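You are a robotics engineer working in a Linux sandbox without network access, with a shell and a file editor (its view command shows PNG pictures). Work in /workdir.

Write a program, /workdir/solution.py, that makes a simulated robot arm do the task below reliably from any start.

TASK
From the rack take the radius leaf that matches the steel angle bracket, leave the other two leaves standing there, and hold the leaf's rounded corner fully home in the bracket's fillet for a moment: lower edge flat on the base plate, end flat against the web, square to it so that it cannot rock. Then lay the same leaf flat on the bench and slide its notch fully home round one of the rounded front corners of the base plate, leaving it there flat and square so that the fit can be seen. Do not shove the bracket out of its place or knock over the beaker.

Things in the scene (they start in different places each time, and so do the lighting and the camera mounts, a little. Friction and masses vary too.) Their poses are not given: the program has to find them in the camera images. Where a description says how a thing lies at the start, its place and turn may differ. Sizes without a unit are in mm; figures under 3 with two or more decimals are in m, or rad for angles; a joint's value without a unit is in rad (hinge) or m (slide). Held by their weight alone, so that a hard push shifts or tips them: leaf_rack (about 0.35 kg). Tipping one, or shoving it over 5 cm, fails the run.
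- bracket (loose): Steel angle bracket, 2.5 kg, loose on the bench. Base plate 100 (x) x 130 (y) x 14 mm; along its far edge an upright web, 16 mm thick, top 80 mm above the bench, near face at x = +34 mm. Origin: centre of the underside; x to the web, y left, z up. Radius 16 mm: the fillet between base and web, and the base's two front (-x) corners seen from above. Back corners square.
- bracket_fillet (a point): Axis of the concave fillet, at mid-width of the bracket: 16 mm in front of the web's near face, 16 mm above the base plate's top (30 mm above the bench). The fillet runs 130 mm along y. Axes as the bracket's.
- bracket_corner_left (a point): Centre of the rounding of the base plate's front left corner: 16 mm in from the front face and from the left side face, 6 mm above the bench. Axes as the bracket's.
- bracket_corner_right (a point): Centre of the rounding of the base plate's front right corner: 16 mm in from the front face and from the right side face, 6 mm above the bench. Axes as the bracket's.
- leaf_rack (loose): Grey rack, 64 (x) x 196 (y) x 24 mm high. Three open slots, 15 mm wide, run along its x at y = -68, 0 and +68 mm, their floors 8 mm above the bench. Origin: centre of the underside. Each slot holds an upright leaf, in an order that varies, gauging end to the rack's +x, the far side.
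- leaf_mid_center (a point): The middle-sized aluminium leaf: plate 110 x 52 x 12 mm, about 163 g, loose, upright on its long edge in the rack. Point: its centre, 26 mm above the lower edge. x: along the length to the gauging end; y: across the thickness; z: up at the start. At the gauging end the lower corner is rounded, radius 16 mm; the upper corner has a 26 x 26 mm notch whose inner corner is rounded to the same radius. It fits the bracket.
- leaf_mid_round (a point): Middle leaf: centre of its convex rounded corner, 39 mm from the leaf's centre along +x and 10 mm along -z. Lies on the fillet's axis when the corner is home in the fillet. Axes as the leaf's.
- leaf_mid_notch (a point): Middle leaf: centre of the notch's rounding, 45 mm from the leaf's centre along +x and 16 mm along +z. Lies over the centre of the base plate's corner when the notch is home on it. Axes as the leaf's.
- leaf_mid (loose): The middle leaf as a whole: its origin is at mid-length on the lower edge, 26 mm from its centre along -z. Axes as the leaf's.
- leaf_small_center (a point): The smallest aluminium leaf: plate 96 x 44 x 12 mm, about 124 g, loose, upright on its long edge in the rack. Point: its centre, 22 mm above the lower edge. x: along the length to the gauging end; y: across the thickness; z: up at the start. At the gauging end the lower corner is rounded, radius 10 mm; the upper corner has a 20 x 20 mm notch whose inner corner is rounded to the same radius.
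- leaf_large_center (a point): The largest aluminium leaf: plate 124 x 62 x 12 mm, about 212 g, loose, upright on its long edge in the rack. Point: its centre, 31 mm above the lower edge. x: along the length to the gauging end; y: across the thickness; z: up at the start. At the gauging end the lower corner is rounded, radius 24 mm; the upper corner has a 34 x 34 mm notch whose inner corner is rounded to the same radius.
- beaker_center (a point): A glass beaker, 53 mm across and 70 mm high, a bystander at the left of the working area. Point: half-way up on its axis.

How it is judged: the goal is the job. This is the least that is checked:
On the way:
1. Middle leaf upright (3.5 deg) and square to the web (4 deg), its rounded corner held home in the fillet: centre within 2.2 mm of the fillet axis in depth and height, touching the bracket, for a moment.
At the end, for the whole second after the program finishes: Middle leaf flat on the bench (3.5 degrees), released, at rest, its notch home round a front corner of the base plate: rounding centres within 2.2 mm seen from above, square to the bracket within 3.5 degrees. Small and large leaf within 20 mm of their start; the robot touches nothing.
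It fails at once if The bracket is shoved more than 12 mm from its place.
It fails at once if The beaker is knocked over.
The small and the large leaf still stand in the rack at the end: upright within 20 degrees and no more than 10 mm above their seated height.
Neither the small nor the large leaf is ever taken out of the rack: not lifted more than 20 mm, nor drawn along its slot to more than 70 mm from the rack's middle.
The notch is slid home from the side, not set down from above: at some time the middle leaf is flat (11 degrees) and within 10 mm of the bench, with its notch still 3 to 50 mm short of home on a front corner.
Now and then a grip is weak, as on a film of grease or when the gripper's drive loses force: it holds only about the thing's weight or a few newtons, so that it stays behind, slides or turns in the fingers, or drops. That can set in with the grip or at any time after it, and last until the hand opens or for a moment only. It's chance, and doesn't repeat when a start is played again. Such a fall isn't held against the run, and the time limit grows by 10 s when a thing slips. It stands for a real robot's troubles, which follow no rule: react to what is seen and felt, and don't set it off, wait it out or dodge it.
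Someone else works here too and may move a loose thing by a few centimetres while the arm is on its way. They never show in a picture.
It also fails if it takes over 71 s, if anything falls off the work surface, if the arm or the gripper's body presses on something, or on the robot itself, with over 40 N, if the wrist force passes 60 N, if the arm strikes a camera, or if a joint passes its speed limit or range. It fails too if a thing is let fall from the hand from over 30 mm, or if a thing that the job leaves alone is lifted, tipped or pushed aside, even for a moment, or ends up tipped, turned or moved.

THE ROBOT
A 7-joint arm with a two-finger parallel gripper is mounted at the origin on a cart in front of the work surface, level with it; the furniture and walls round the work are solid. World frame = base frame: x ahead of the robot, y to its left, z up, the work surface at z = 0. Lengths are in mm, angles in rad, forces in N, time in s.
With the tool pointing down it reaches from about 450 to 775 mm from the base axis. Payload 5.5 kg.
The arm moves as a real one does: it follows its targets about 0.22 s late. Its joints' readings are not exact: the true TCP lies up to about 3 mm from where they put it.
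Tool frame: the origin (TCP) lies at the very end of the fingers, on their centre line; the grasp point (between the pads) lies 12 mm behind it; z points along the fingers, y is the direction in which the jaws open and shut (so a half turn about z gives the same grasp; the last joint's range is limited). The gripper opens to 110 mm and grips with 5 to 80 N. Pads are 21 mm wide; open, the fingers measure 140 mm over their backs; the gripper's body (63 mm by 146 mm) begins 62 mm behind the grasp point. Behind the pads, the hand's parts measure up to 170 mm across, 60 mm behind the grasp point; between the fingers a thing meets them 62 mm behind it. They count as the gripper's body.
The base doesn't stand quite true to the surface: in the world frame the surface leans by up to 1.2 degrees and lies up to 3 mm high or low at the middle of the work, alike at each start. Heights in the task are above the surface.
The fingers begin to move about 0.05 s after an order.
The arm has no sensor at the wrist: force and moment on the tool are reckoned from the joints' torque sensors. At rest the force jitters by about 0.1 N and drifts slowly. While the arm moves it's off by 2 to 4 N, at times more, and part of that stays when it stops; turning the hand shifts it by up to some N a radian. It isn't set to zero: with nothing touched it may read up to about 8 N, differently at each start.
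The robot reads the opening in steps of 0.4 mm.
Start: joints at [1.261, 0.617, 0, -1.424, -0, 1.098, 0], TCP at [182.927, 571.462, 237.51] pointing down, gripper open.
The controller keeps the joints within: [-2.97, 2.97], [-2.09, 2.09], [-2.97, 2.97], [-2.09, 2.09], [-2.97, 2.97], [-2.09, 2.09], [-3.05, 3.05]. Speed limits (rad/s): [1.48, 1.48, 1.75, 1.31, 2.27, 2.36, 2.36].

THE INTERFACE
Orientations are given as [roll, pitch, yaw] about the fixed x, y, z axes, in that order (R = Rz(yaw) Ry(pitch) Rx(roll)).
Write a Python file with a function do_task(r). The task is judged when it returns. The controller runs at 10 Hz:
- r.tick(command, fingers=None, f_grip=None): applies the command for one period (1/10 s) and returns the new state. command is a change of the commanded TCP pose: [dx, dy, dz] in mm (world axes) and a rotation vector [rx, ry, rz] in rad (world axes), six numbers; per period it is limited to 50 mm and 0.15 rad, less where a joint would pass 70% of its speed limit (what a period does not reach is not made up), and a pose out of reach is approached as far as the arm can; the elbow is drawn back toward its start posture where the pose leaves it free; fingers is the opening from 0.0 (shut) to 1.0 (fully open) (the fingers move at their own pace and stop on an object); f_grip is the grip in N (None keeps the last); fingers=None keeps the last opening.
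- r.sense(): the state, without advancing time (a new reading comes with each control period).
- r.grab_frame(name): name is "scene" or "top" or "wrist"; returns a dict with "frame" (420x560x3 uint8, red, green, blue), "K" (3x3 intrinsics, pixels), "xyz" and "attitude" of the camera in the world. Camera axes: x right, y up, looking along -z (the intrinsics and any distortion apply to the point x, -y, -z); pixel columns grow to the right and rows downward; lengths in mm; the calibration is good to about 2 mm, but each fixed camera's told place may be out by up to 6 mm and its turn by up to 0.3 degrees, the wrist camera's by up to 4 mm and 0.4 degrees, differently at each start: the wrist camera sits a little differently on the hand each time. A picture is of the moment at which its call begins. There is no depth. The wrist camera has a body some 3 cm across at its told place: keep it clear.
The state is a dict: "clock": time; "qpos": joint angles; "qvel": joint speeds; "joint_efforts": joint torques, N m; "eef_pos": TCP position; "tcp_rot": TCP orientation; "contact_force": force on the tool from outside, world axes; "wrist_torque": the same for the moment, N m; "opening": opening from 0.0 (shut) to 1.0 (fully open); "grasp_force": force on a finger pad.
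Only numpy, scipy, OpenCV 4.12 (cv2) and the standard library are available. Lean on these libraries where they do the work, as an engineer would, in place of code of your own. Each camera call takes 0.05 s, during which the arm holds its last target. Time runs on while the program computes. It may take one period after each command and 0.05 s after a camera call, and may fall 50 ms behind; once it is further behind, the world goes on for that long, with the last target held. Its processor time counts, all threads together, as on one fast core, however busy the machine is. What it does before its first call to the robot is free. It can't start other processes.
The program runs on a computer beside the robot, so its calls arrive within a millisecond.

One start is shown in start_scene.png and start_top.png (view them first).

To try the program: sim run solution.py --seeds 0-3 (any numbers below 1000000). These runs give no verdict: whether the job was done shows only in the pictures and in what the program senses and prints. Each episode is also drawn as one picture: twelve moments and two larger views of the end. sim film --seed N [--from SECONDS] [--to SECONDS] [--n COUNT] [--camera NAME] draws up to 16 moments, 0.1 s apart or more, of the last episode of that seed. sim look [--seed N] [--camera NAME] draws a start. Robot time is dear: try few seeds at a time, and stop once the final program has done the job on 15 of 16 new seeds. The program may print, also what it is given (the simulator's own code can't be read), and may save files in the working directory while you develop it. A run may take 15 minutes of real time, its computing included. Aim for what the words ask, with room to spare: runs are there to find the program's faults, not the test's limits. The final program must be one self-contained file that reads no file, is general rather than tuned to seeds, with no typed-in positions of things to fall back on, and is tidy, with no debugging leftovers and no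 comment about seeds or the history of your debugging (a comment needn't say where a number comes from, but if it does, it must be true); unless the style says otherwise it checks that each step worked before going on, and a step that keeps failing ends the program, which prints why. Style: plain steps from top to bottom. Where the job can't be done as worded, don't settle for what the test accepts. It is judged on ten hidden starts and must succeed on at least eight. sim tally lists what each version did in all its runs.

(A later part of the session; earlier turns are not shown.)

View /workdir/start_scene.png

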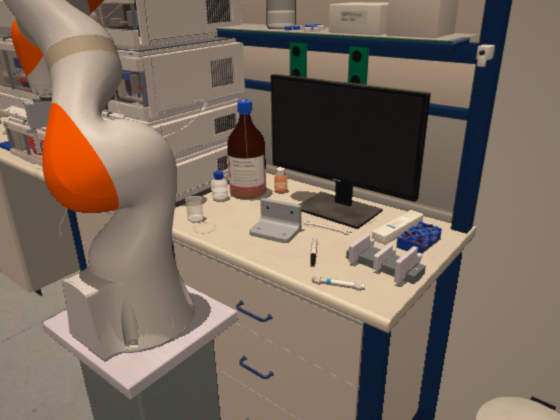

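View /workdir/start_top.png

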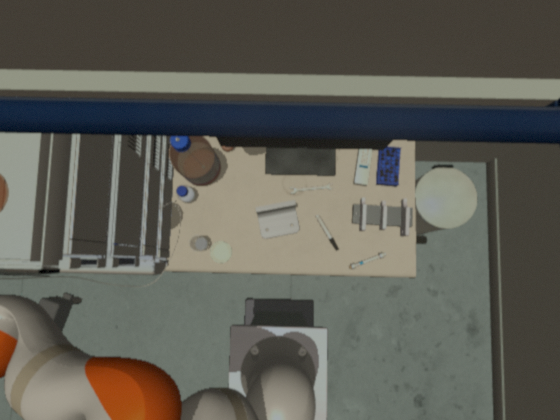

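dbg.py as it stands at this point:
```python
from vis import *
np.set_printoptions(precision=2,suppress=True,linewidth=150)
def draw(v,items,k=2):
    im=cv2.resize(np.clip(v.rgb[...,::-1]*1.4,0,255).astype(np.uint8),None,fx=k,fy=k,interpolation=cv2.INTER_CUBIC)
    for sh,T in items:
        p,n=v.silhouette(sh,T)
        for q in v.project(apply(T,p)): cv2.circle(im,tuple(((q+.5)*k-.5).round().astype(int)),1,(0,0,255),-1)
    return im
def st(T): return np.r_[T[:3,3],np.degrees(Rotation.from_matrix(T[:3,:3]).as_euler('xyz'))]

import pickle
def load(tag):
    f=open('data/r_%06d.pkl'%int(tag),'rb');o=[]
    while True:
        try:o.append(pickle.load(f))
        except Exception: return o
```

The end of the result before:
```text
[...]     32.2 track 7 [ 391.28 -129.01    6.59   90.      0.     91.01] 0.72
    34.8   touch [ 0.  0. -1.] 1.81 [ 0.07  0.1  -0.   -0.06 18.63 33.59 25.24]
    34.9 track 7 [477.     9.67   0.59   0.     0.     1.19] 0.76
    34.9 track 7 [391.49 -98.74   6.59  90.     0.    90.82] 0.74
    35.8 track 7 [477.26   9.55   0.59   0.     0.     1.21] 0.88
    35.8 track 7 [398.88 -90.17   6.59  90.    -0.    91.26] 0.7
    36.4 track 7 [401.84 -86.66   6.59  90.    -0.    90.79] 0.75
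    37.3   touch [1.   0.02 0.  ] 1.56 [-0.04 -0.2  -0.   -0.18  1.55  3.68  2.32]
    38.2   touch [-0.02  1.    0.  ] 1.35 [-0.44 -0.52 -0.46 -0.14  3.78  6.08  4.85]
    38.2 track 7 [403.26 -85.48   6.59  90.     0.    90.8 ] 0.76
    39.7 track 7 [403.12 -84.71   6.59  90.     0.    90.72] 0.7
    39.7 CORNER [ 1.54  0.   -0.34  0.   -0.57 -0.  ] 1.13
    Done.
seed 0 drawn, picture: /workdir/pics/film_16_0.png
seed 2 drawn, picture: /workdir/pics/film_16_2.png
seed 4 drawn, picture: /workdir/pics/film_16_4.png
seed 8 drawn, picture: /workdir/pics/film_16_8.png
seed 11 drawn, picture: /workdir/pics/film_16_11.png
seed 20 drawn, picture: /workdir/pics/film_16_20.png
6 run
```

```bash
cd /workdir; cat > multi.py <<'E'
import sys
from dbg import *
def getv(tag,i,cache={}):
    if tag not in cache: cache[tag]=[x[1:] for x in load(tag) if x[0]=='i']
    c,rgb,P,cam,hid,items=cache[tag][i]
    v=View.__new__(View);v.rgb=rgb.astype(np.float32)+4;v.P=P;v.camera=cam;v.hidden=hid
    return v,items,c
if __name__=='__main__':
  out=[]
  for a in sys.argv[1:]:
    t,ii=a.split(':')
    for i in ii.split(','):
        v,it,c=getv(t,int(i));v.rgb=v.rgb*110/np.median(v.rgb[150:360,200:300])/1.4;im=draw(v,it,3)[330:1110,520:980].copy();cv2.putText(im,f'{t}:{i} t={c:.1f}',(5,18),0,.6,(255,0,0),2);out.append(im)
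  while len(out)%4: out.append(out[0]*0)
  cv2.imwrite('m.png',np.vstack([np.hstack(out[i:i+4]) for i in range(0,len(out),4)]))
E
python3 multi.py 24990:4,5,6,9 26023:5,6,7 9852:5 55285:5,6,9,11
```

View /workdir/m.png

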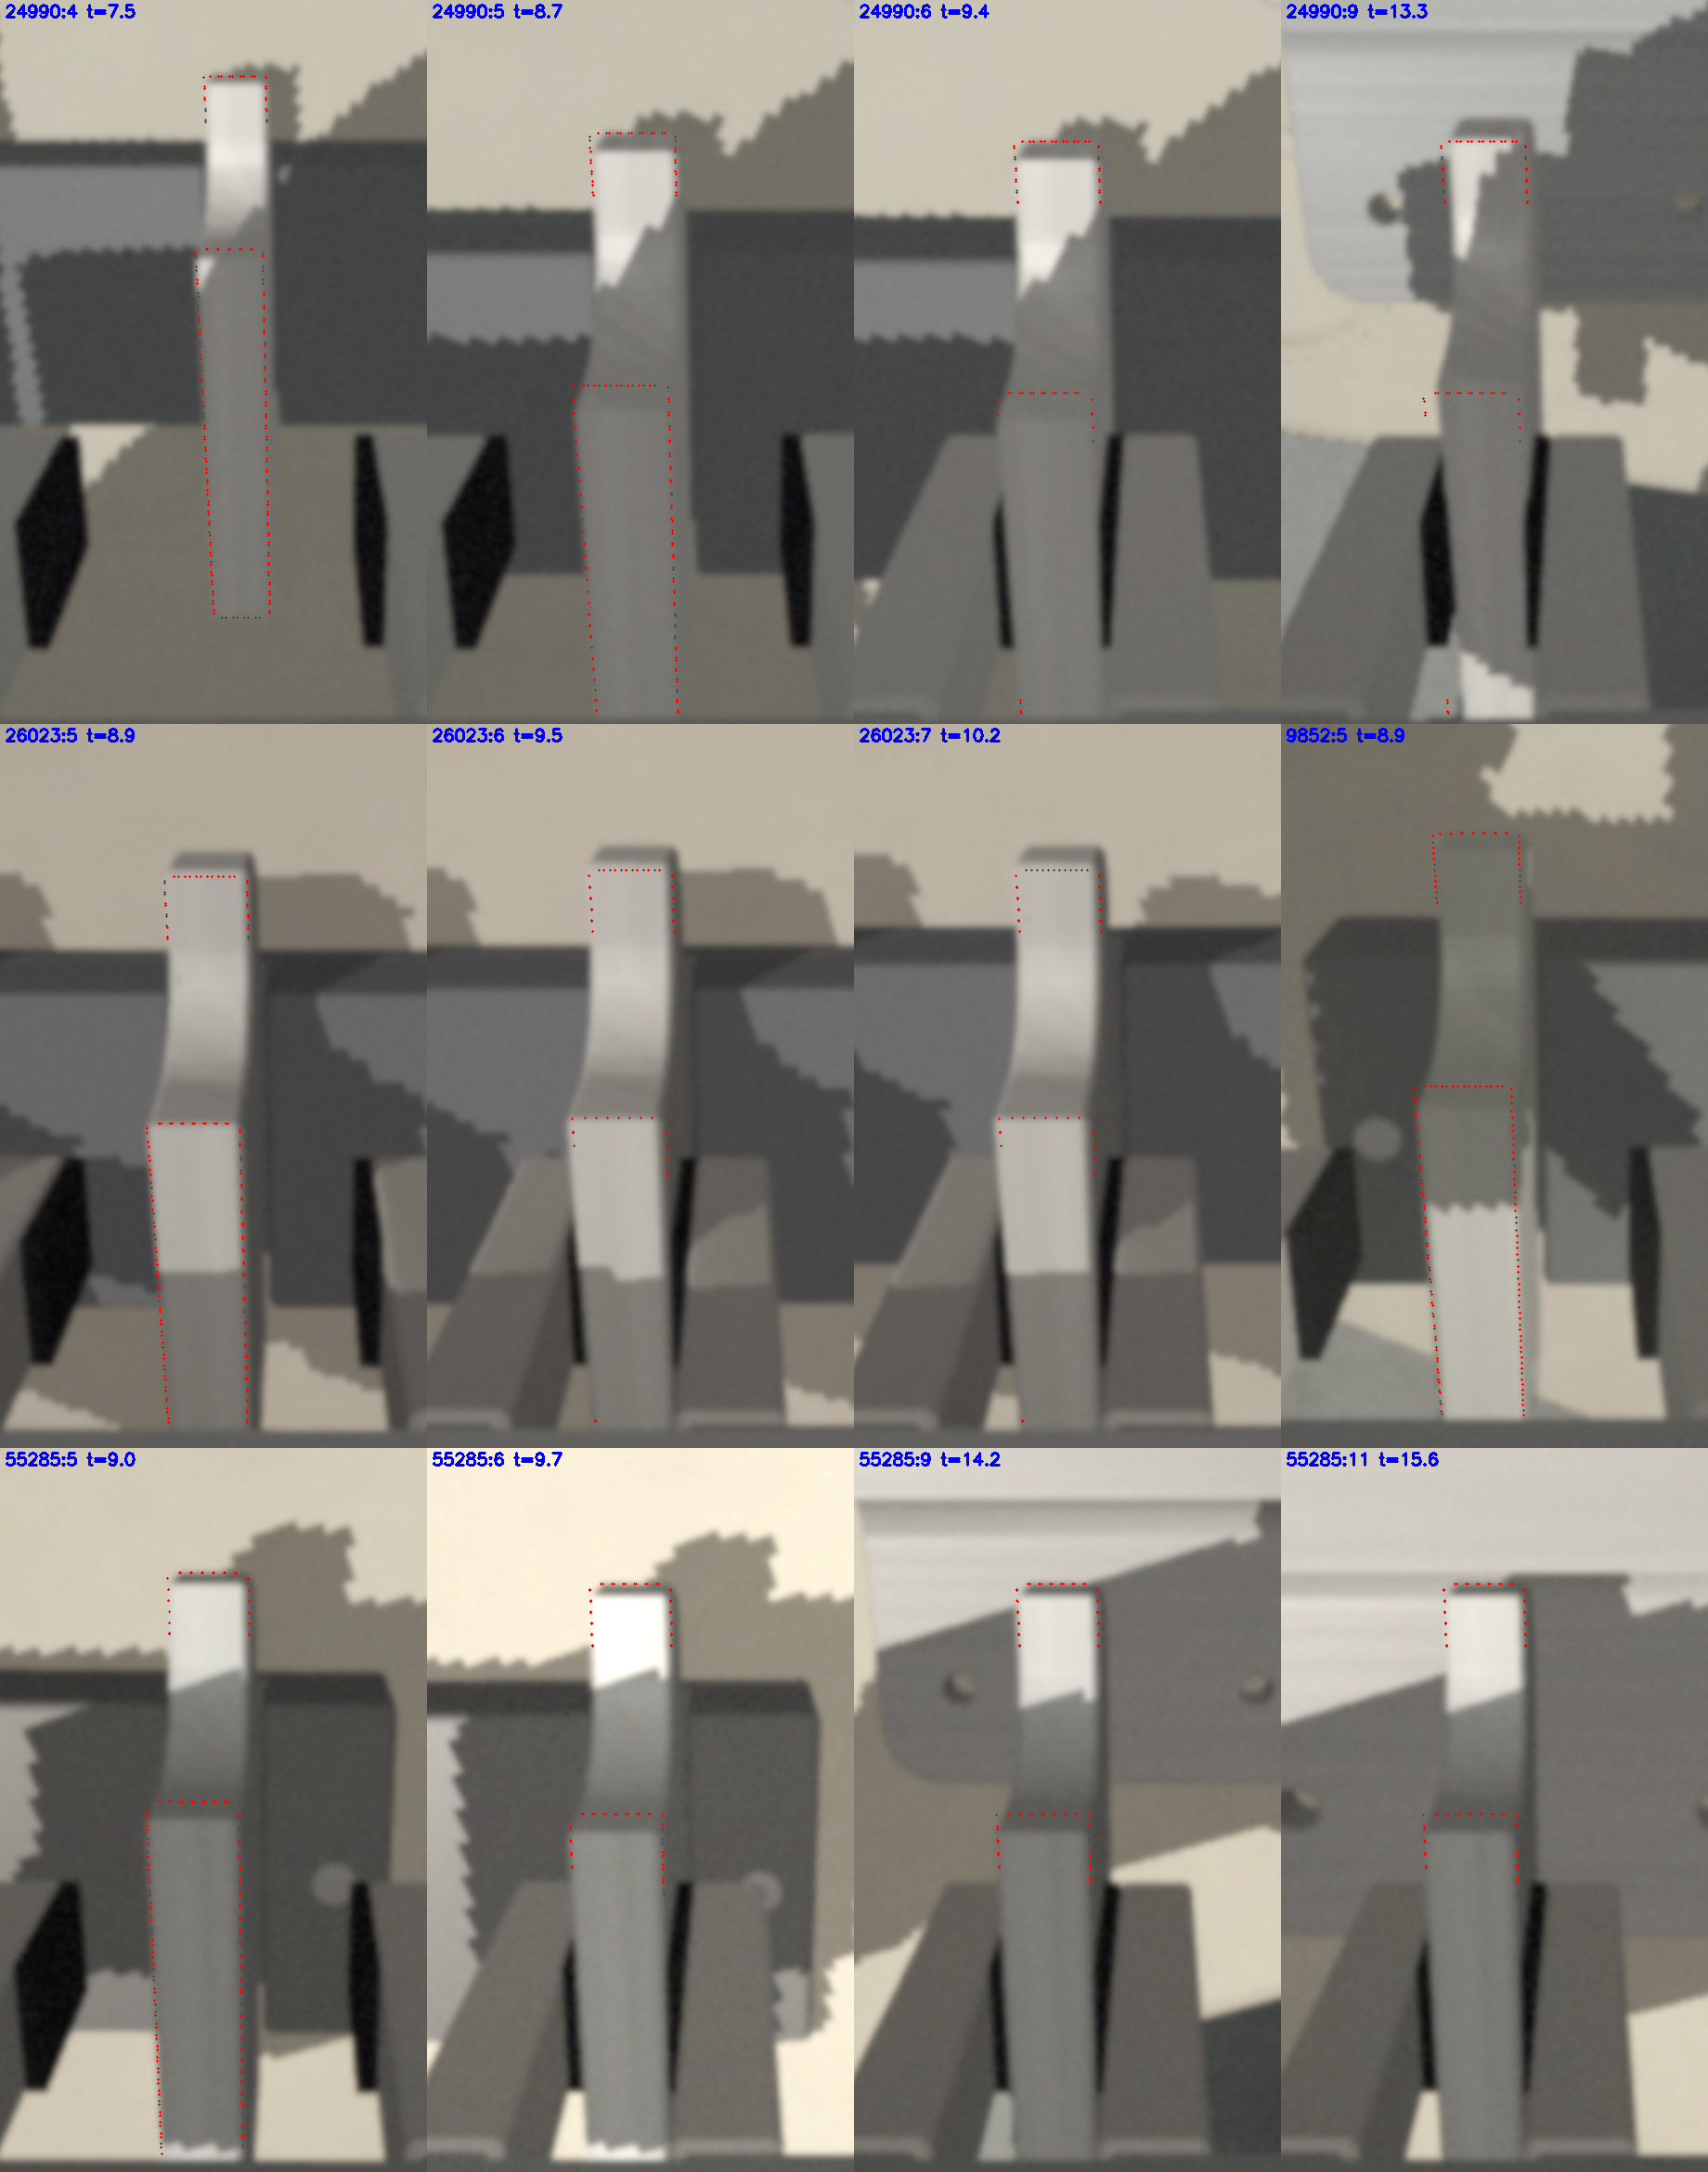

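```bash
cd /workdir; cat > maps.py <<'E'
import sys
from dbg import *
out=[]
for t in sys.argv[1:]:
  for x in load(t):
    if x[0]=='map':
        _,low,tall,B=x[:4]
        im=np.dstack([low*120+tall*100]*3).astype(np.uint8)
        for T,c in [(B@h,(0,90,0)) for h in HOMES]+[(B@p,(0,0,255)) for p in x[4:] if p is not None]:
            for p in (apply(T,FOOTPRINT)[:,:2]-[250,-500])/2: 
                if 0<=p[0]<250 and 0<=p[1]<475: im[int(p[0]),int(p[1])]=c
        im=cv2.resize(im[::-1,::-1],None,fx=2,fy=2,interpolation=0)[60:480];cv2.putText(im,t,(5,18),0,.6,(255,0,0),2);out.append(im)
while len(out)%2: out.append(out[0]*0)
cv2.imwrite('m2.png',np.vstack([np.hstack(out[i:i+2]) for i in range(0,len(out),2)]))
E
python3 maps.py 55285 59900 3688 19654; python3 - <<'E'
from multi import *
out=[]
for t,ii in ((3688,(17,-5,-1)),(59900,(17,-5,-1))):
  for i in ii:
    v,it,c=getv(t,i);it=it+getv(t,i-1)[1] if i<0 else it+getv(t,i+1)[1];v.rgb=v.rgb*110/np.median(v.rgb[150:360,200:300])/1.4;im=draw(v,it,3)[150:950,450:1200].copy();cv2.putText(im,f'{t}:{i} t={c:.1f}',(5,18),0,.6,(255,0,0),2);out.append(im)
cv2.imwrite('m.png',np.vstack([np.hstack(out[i:i+3]) for i in range(0,len(out),3)]))
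E
```

View /workdir/m.png

View /workdir/m2.png

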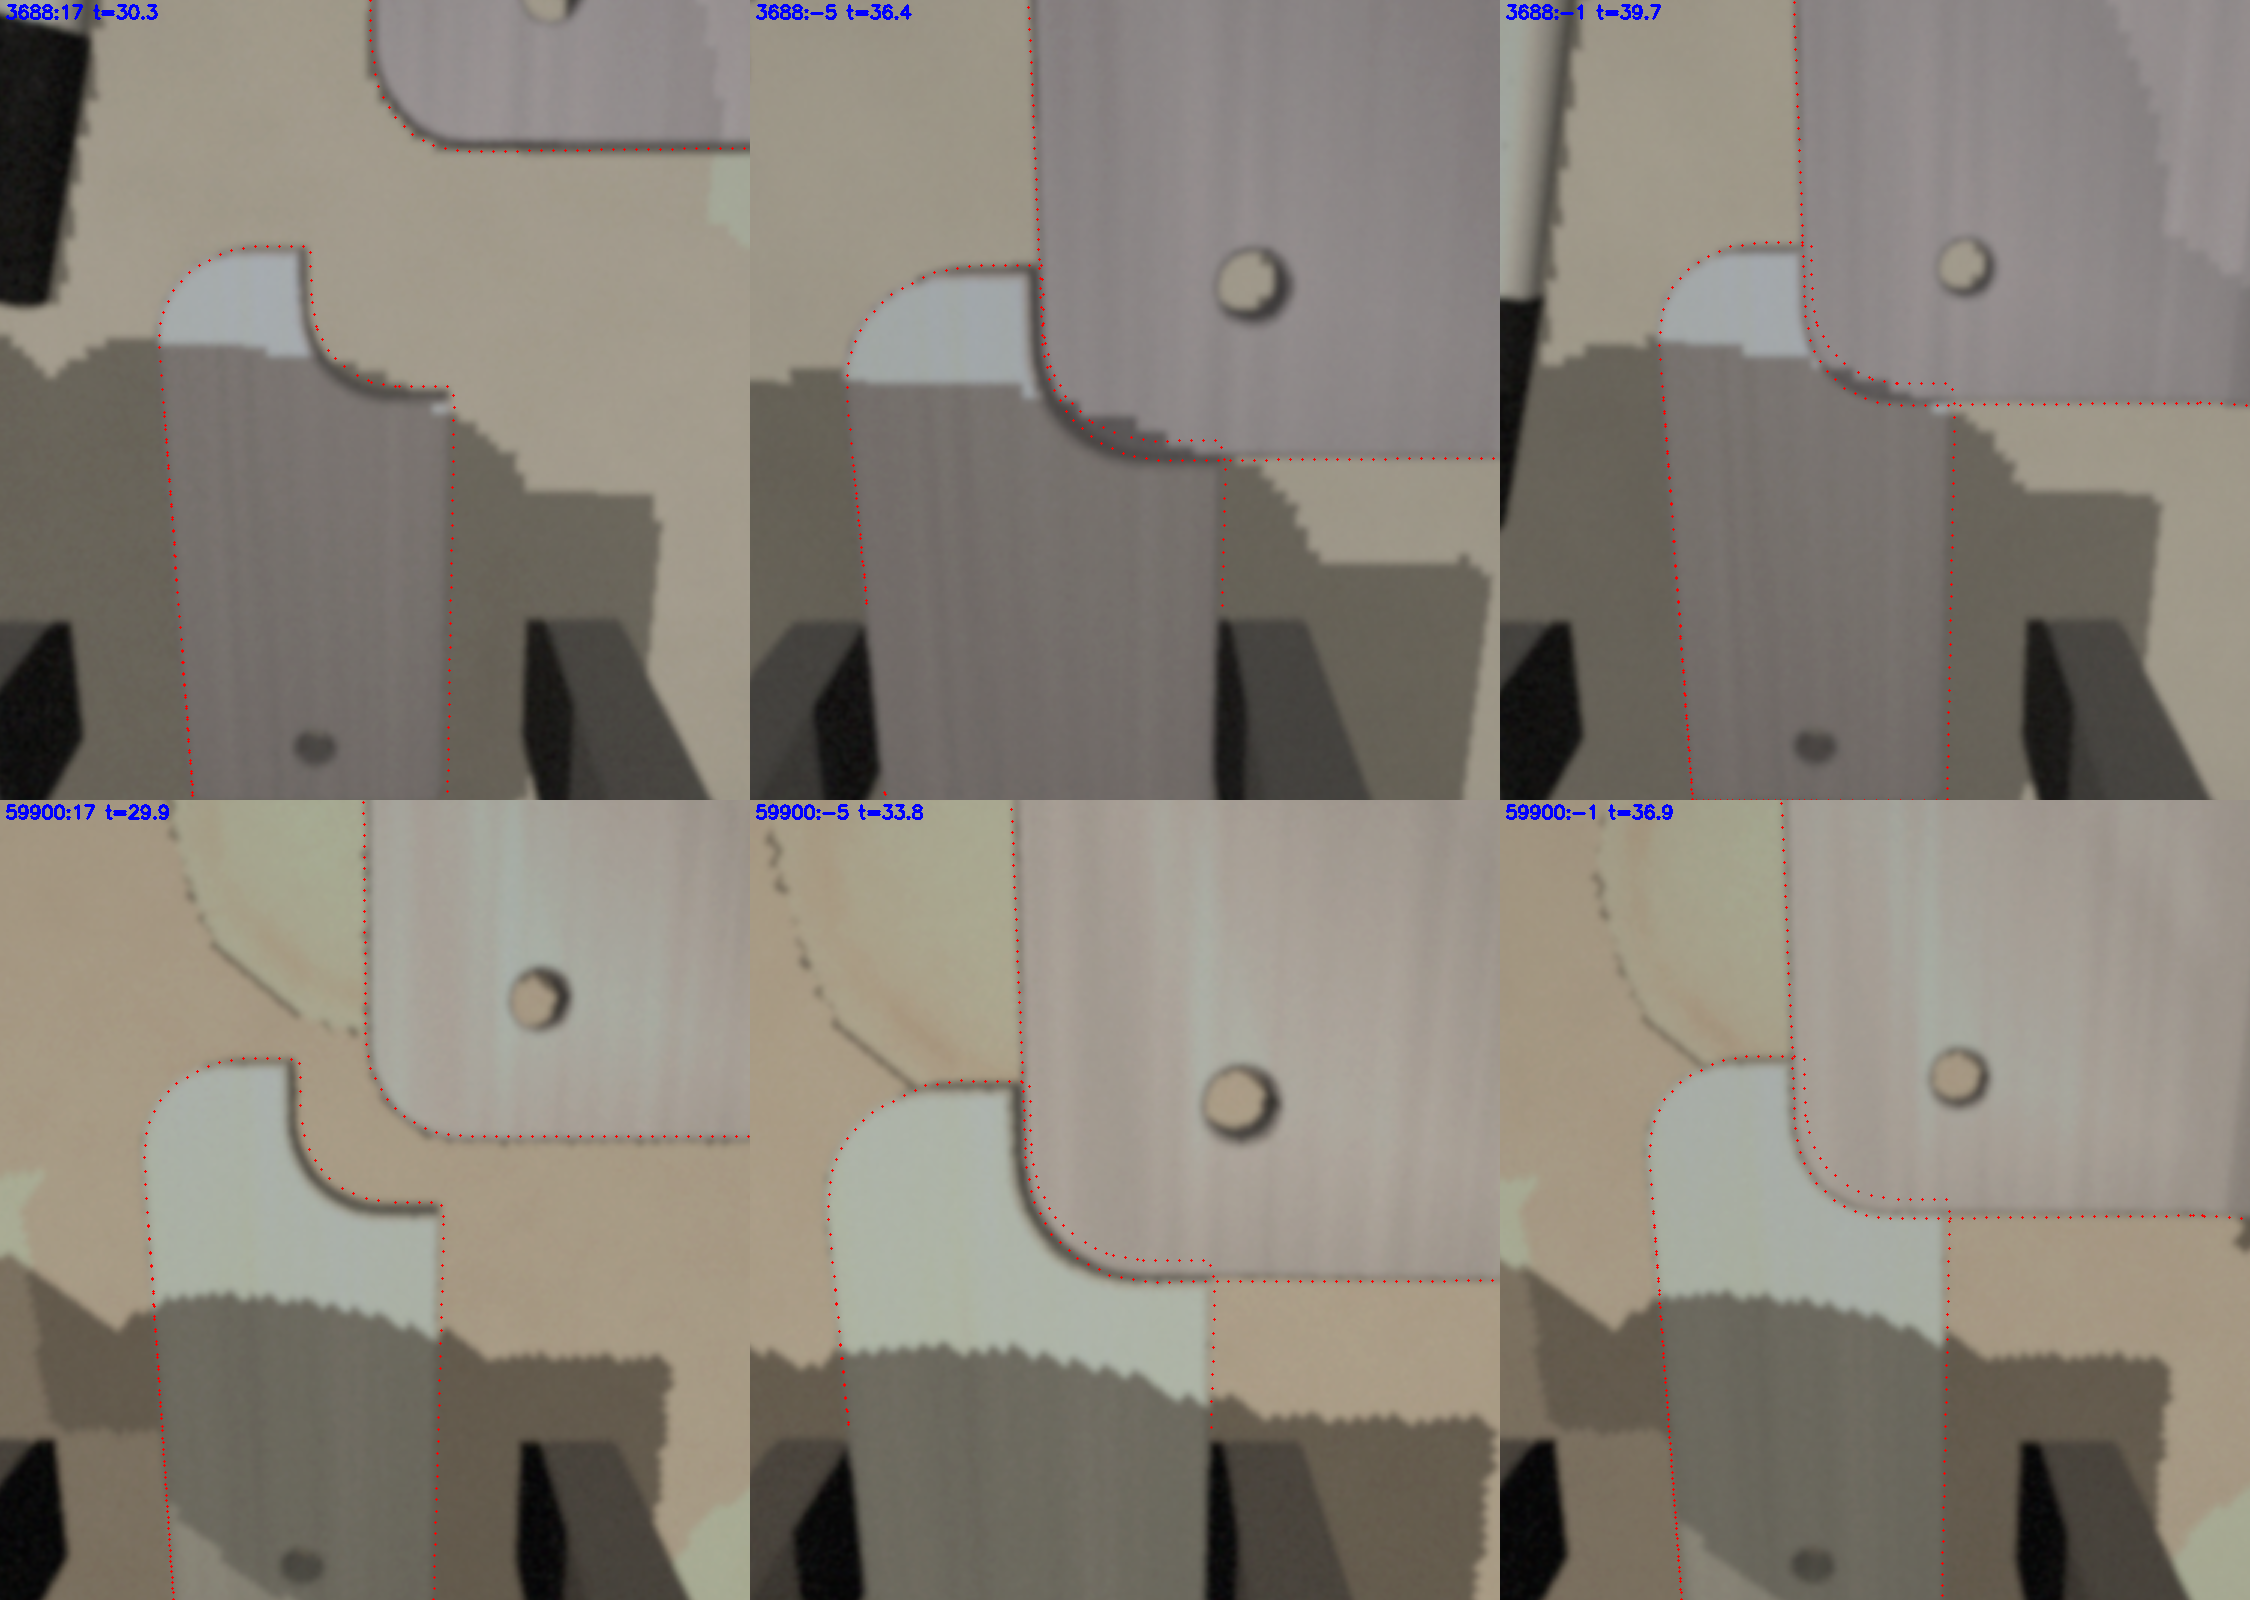

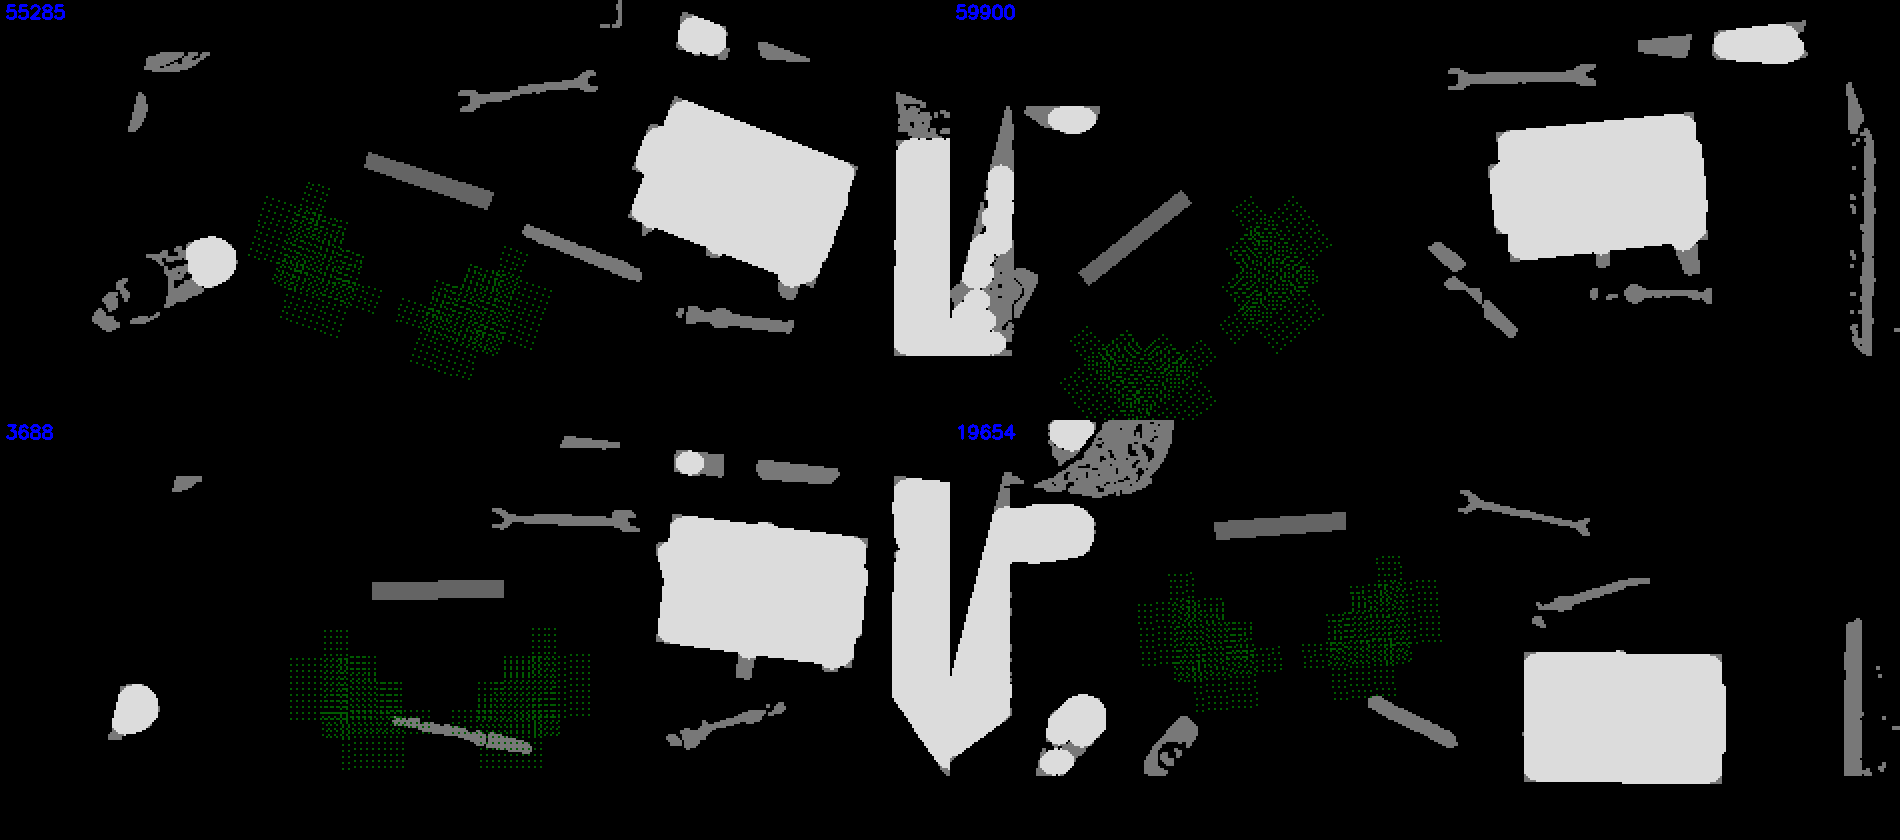

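```bash
cd /workdir; cat > t.py <<'E'
from multi import *
def hang(view,hand):
    heights=np.arange(2,38,0.5)
    pts=box([0],[6],heights)[:,None]+box(np.linspace(-7,3,8),[0],[0])
    g=view.sample(view.rgb,view.project(apply(hand,pts))).mean((1,2))
    return heights,g
for t in (24990,55285,59900,26023,3688,19654):
    recs=load(t);fr=[x for x in recs if x[0]=='f' and x[1]=='wrist']
    v0,it,_=getv(t,0);M=inv(it[0][1])@v0.camera
    s=fr[0][3];TM=inv(pose(*s['eef_pos'],*s['tcp_rot'])@TOOL_TO_HAND)@told_camera(fr[0][2])
    o=[]
    for x in fr:
        if abs(x[3]['opening']*110-12)<1:
            H=told_camera(x[2])@inv(TM);v=View(x[2],H@M)
            pts=box(np.linspace(-7,3,8),[6],[20]);px=v.project(apply(H,pts));n=np.tile([1.,0],(8,1))
            off,pk=find_edges(v,px,n,9,black_edge)
            k=(v.project(apply(H,pts-[0,0,1]))-px)[:,0].mean()
            o.append((round(x[3]['clock'],1),round(float(20-np.median(off)/k),1),round(float(np.median(pk)),1)))
    print(t,round(k,2),o)
E
python3 t.py; sim film --seed 2 --from 24 --to 42 --n 16 --camera wrist
```

View /workdir/pics/film_16_2.png

```text
24990 0.34 [(9.4, 32.9, 2.8), (10.1, 17.2, 3.5), (11.3, 14.9, 3.7), (13.3, 14.5, 3.7), (14.7, 19.5, 3.4), (18.5, 33.4, 2.7)]
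55285 0.35 [(9.7, 33.8, 3.1), (10.4, 33.9, 3.2), (11.6, 33.9, 3.1), (14.2, 33.9, 3.3), (15.6, 33.7, 3.4), (17.5, 31.5, 3.3), (18.2, 31.9, 3.4), (22.5, 31.8, 3.3), (26.1, 31.8, 3.1)]
59900 0.39 [(9.5, 33.5, 3.2), (10.2, 33.6, 3.3), (11.4, 33.4, 3.5), (14.1, 33.4, 3.4), (15.5, 33.4, 3.5), (20.5, 33.4, 3.5), (24.1, 33.4, 3.3)]
26023 0.33 [(9.5, 36.8, 2.8), (10.2, 36.8, 2.7), (14.5, 36.7, 2.8), (15.2, 36.8, 2.7), (19.4, 36.8, 2.7), (20.0, 37.0, 2.8), (24.1, 36.8, 2.9), (24.8, 36.9, 2.8)]
3688 0.35 [(9.6, 33.2, 2.4), (10.2, 33.1, 2.3), (11.5, 33.0, 2.3), (14.0, 32.8, 2.3), (15.5, 32.9, 2.3), (20.7, 33.1, 2.4), (24.4, 33.2, 2.2)]
19654 0.41 [(10.2, 33.2, 2.7), (10.9, 33.1, 2.7), (12.2, 33.0, 2.8), (14.0, 33.0, 2.9), (15.4, 32.9, 2.9), (20.2, 33.0, 2.9), (23.9, 33.1, 2.8)]
picture: /workdir/pics/part_3_2.png
```

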